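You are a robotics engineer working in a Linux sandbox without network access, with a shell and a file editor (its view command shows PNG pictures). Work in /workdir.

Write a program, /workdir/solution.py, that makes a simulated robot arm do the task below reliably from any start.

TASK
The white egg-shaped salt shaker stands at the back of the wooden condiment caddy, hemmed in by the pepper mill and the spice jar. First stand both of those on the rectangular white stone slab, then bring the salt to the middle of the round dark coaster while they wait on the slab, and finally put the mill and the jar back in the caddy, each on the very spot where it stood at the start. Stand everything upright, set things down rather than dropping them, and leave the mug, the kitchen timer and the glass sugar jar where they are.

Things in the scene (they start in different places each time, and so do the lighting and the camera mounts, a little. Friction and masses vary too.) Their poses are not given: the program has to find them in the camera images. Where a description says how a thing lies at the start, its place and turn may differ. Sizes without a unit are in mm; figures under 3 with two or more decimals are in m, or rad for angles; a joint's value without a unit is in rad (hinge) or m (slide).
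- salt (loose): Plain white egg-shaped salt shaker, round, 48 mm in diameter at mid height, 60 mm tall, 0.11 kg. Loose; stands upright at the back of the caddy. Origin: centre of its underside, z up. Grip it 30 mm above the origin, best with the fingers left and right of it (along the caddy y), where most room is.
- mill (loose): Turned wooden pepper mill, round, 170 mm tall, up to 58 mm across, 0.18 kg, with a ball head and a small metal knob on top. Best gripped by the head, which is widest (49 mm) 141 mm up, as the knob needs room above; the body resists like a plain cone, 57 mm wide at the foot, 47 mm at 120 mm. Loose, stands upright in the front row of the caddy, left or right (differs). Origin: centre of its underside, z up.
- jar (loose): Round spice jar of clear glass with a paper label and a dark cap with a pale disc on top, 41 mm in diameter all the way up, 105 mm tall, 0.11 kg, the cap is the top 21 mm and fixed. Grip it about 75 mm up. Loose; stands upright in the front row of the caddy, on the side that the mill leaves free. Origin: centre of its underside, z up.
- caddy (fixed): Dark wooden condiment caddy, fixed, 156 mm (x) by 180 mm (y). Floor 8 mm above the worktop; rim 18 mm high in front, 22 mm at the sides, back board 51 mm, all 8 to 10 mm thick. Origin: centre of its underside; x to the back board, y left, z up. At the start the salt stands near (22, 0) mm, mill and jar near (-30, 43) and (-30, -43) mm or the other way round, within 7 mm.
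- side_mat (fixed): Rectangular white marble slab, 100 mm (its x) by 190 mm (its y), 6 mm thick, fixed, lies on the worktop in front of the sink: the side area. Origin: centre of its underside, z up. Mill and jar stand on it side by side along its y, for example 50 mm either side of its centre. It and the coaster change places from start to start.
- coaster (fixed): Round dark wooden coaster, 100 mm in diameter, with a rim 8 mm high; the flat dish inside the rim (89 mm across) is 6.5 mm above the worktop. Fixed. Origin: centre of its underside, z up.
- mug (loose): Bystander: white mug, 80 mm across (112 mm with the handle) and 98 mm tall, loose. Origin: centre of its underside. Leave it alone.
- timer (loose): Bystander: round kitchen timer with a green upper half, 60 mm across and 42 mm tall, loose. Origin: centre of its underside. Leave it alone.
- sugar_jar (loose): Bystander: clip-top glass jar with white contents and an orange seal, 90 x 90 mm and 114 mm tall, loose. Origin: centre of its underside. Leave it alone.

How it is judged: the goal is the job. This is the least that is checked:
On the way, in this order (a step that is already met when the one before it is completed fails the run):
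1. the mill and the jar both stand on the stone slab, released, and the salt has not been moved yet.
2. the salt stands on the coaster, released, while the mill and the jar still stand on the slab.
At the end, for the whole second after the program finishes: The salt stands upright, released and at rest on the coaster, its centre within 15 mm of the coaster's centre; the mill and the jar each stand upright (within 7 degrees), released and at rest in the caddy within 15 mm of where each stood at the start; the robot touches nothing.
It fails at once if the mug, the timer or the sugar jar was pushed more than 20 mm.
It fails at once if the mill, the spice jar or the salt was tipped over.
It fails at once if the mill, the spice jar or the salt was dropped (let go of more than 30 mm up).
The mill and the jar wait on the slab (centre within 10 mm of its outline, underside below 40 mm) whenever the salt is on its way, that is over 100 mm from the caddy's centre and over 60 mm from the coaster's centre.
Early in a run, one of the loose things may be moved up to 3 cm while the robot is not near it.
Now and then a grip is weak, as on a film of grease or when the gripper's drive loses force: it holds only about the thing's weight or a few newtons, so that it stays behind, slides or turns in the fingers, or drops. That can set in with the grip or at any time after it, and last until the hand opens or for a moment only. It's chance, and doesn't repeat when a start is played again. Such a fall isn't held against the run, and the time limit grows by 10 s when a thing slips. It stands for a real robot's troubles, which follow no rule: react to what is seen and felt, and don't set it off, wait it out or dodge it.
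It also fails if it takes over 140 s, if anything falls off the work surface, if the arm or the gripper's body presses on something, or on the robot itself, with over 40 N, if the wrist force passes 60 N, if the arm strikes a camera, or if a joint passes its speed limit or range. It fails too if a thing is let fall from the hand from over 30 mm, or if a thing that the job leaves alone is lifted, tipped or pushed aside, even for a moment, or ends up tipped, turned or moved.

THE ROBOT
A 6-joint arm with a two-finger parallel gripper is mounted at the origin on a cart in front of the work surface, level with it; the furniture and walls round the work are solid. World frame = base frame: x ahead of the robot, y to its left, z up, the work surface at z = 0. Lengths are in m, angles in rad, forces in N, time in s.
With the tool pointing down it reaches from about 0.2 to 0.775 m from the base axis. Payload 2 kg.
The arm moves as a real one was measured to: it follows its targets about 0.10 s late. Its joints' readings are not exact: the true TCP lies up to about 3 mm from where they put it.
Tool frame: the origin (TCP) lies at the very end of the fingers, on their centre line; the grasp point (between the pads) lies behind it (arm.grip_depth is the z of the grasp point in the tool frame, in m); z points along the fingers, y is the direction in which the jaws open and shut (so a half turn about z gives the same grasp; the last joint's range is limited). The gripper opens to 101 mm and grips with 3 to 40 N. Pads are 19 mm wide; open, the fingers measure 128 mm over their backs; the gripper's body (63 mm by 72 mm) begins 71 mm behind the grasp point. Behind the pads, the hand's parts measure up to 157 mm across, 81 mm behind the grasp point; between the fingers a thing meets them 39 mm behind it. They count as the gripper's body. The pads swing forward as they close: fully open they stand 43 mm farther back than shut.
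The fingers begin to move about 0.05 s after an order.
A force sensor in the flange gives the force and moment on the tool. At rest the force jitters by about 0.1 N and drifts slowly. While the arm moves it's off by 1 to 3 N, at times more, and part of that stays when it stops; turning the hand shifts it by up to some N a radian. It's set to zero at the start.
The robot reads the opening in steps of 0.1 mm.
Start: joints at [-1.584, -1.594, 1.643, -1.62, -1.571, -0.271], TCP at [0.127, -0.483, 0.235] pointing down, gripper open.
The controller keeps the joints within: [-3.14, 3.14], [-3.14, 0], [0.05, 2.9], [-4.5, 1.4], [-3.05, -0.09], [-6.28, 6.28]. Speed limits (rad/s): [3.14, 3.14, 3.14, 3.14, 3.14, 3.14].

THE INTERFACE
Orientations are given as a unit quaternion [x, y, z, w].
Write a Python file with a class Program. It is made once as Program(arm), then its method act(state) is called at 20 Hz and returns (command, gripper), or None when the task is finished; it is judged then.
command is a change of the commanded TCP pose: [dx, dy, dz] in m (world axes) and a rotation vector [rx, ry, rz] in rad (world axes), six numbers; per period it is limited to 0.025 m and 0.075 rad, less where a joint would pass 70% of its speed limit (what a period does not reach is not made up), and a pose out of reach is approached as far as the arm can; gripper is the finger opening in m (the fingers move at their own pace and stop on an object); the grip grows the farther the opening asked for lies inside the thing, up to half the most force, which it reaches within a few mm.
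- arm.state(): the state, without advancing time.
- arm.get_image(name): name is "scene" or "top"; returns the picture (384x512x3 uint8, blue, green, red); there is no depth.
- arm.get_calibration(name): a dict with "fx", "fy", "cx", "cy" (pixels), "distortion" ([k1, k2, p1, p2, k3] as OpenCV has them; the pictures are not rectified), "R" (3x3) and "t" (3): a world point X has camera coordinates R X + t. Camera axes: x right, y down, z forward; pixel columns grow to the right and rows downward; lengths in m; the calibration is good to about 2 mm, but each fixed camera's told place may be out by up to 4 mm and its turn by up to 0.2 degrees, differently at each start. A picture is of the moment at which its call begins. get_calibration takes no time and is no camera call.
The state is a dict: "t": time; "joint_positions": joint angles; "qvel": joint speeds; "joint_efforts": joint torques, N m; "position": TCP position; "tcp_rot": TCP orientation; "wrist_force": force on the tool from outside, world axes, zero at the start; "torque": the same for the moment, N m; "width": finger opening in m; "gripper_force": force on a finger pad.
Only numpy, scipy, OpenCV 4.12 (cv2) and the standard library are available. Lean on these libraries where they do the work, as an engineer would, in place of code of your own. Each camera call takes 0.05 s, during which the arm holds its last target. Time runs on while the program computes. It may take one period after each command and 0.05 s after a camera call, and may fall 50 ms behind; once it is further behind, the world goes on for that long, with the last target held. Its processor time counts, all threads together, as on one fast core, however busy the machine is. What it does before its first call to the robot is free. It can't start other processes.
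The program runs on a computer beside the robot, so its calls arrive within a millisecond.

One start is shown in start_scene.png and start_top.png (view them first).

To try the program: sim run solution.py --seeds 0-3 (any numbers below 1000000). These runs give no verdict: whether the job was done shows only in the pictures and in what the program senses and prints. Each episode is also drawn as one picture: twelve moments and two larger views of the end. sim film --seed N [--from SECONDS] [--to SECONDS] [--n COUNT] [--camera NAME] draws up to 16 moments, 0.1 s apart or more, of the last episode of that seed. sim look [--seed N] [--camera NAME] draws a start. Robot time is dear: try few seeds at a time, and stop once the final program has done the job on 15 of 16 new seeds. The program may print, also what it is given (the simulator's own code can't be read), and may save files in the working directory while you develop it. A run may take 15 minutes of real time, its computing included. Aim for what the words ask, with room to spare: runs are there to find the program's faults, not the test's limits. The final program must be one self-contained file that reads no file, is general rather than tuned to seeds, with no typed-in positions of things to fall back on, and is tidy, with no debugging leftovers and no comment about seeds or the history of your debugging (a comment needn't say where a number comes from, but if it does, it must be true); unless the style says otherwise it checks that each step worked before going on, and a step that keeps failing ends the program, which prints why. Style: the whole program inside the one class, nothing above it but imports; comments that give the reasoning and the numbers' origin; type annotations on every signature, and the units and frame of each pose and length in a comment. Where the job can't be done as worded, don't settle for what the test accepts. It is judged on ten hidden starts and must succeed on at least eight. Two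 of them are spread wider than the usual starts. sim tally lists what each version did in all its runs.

View /workdir/start_scene.png

View /workdir/start_top.png

```bash
cd /workdir; ls -la; sim --help; sim run --help; sim look --help; sim film --help; nproc; python3 -V; python3 -c "import cv2,scipy,numpy;print(cv2.__version__,scipy.__version__,numpy.__version__)"
```

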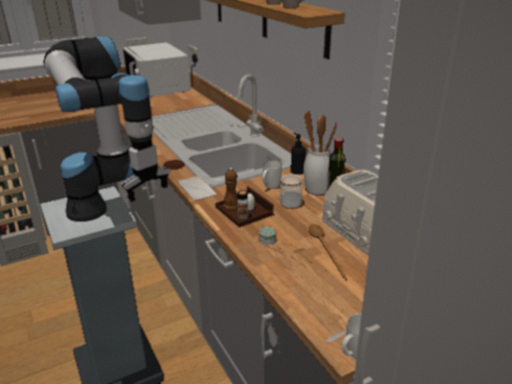

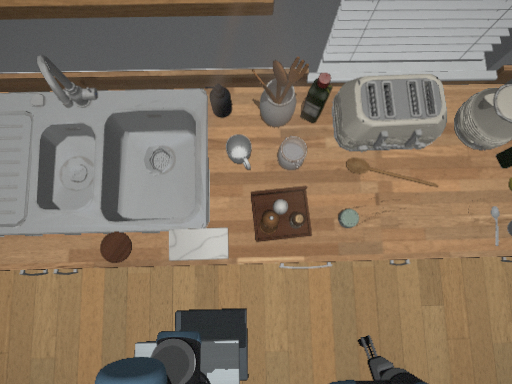

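```text
total 564
drwxr-xr-x  3 agent agent   4096 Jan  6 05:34 .
drwxr-xr-x 23 root  root    4096 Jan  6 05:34 ..
drwxr-xr-x  2 agent agent   4096 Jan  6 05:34 pics
-rw-r--r--  1 agent agent 271074 Jan  1  1970 start_scene.png
-rw-r--r--  1 agent agent 290536 Jan  1  1970 start_top.png
usage: sim [-h] {run,look,film,tally} ...

positional arguments:
  {run,look,film,tally}

options:
  -h, --help            show this help message and exit
usage: sim run [-h] [--seeds SEEDS] [--film] program

positional arguments:
  program

options:
  -h, --help     show this help message and exit
  --seeds SEEDS
  --film
usage: sim look [-h] [--seed SEED] [--camera CAMERA]

options:
  -h, --help       show this help message and exit
  --seed SEED
  --camera CAMERA
usage: sim film [-h] [--seed SEED] [--from START] [--to STOP] [--n N]
                [--camera CAMERA]

options:
  -h, --help       show this help message and exit
  --seed SEED
  --from START
  --to STOP
  --n N
  --camera CAMERA
4
Python 3.13.15
4.12.0 1.16.1 2.3.5
```

```bash
cd /workdir; ls pics; time sim look --seed 1; time sim look --seed 2 --camera top; ls -la . pics; sim tally
```

```text
picture: /workdir/pics/look_1.png
picture: /workdir/pics/look_2.png
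.:
total 564
drwxr-xr-x  3 agent agent   4096 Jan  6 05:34 .
drwxr-xr-x 23 root  root    4096 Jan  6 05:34 ..
drwxr-xr-x  2 agent agent   4096 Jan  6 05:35 pics
-rw-r--r--  1 agent agent 271074 Jan  1  1970 start_scene.png
-rw-r--r--  1 agent agent 290536 Jan  1  1970 start_top.png

pics:
total 568
drwxr-xr-x 2 agent agent   4096 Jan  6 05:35 .
drwxr-xr-x 3 agent agent   4096 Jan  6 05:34 ..
-rw-r--r-- 1 agent agent 273552 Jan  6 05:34 look_1.png
-rw-r--r-- 1 agent agent 295032 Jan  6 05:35 look_2.png
no runs yet

real	0m4.859s
user	0m0.026s
sys	0m0.007s

real	0m2.550s
user	0m0.031s
sys	0m0.000s
```

```bash
cd /workdir; mkdir -p data dev; cat > dev/cap.py <<'E'
import numpy as np, pickle, os, glob
class Program:
    def __init__(self, arm):
        self.arm=arm
    def act(self, s):
        a=self.arm
        d={'state':s,'cal':{n:a.get_calibration(n) for n in('top','scene')},'gd':a.grip_depth}
        d['img']={n:[a.get_image(n) for _ in range(3)] for n in('top','scene')}
        k=len(glob.glob('/workdir/data/cap*.pkl'))
        import hashlib
        h=hashlib.md5(np.array(d['cal']['top']['t']).tobytes()).hexdigest()[:6]
        pickle.dump(d,open(f'/workdir/data/cap_{h}.pkl','wb'))
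        print(h,s,d['cal'],a.grip_depth,[x for x in dir(a) if not x.startswith('_')])
        return None
E
time sim run dev/cap.py --seeds 0-1; ls data pics
```

```text
seed 0: ran (1.6 s)
  peaks (forces smoothed over 0.04 s; joint_speed as a share of its limit): {'wrist_N': 0.02, 'joint_speed': 0.0}
  printed:
    080c9e {'t': 0.0, 'joint_positions': array([-1.584312, -1.5939  ,  1.643412, -1.6203  , -1.5708  , -0.27132 ]), 'qvel': array([ 0.00111467, -0.000511  , -0.00177427, -0.00109066, -0.00142291,
           -0.00017575]), 'joint_efforts': array([ 8.96118699e-03, -2.13979075e+01, -2.25208513e+01, -2.41485994e+00,
            8.67649612e-04,  4.36353087e-03]), 'position': array([ 0.12747625, -0.48346568,  0.23498797]), 'tcp_rot': array([ 7.92135739e-01, -6.10344961e-01, -3.96615928e-06, -2.23082223e-06]), 'wrist_force': array([0., 0., 0.]), 'torque': array([-3.03537853e-05, -4.27087456e-04,  2.58349644e-04]), 'gripper_force': 0.0, 'width': 0.1008} {'top': {'fx': 413.1095633414124, 'fy': 413.1095633414124, 'cx': 257.3158614491501, 'cy': 190.90989539760847, 'distortion': array([-0.01506714,  0.        ,  0.        ,  0.        ,  0.        ]), 'R': array([[-0.00299189, -0.99999482,  0.00118916],
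           [-0.97811642,  0.00267904, -0.20804107],
           [ 0.20803681, -0.00178557, -0.97811937]]), 't': array([-0.19893042,  0.62632097,  1.22194836])}, 'scene': {'fx': 485.9955776677974, 'fy': 485.9955776677974, 'cx': 250.3977514872747, 'cy': 189.3510937589079, 'distortion': array([0.03700601, 0.        , 0.        , 0.        , 0.        ]), 'R': array([[ 0.87900257, -0.47602934, -0.02739605],
           [-0.24353779, -0.39881889, -0.88410001],
           [ 0.40993149,  0.78379816, -0.46649397]]), 't': array([-0.64148816,  0.09309162,  1.89113824])}} -0.015 ['MotionError', 'get_calibration', 'get_image', 'grip_depth', 'state']
seed 1: ran (1.6 s)
  peaks (forces smoothed over 0.04 s; joint_speed as a share of its limit): {'wrist_N': 0.02, 'joint_speed': 0.0}
  printed:
    0a3ecc {'t': 0.0, 'joint_positions': array([-1.5843  , -1.5939  ,  1.6434  , -1.620312, -1.5708  , -0.271296]), 'qvel': array([-0.00024964,  0.00045074, -0.00148329, -0.00035167,  0.00237353,
            0.00154569]), 'joint_efforts': array([ 1.13180381e-02, -2.14121594e+01, -2.25154722e+01, -2.41324590e+00,
            1.28776383e-02,  1.01371715e-02]), 'position': array([ 0.12748194, -0.48347239,  0.23499507]), 'tcp_rot': array([ 7.92132077e-01, -6.10349714e-01,  3.22897295e-06,  7.37286797e-06]), 'wrist_force': array([0., 0., 0.]), 'torque': array([0.00495019, 0.00329993, 0.00186528]), 'gripper_force': 0.0, 'width': 0.1008} {'top': {'fx': 413.1095633414124, 'fy': 413.1095633414124, 'cx': 257.3158614491501, 'cy': 190.90989539760847, 'distortion': array([-0.01506714,  0.        ,  0.        ,  0.        ,  0.        ]), 'R': array([[-0.01907125, -0.99980779,  0.00454698],
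           [-0.9827692 ,  0.01790959, -0.18396722],
           [ 0.18385043, -0.00797712, -0.98292186]]), 't': array([-0.20897888,  0.60097532,  1.23238958])}, 'scene': {'fx': 485.9955776677974, 'fy': 485.9955776677974, 'cx': 250.3977514872747, 'cy': 189.3510937589079, 'distortion': array([0.03700601, 0.        , 0.        , 0.        , 0.        ]), 'R': array([[ 0.88179402, -0.47162981, -0.00215121],
           [-0.22179711, -0.41065433, -0.88440322],
           [ 0.41622752,  0.78033861, -0.46671866]]), 't': array([-0.6622566 ,  0.09152237,  1.86836152])}} -0.015 ['MotionError', 'get_calibration', 'get_image', 'grip_depth', 'state']
2 run
data:
cap_080c9e.pkl
cap_0a3ecc.pkl

pics:
look_1.png
look_2.png

real	0m5.129s
user	0m0.024s
sys	0m0.007s
```

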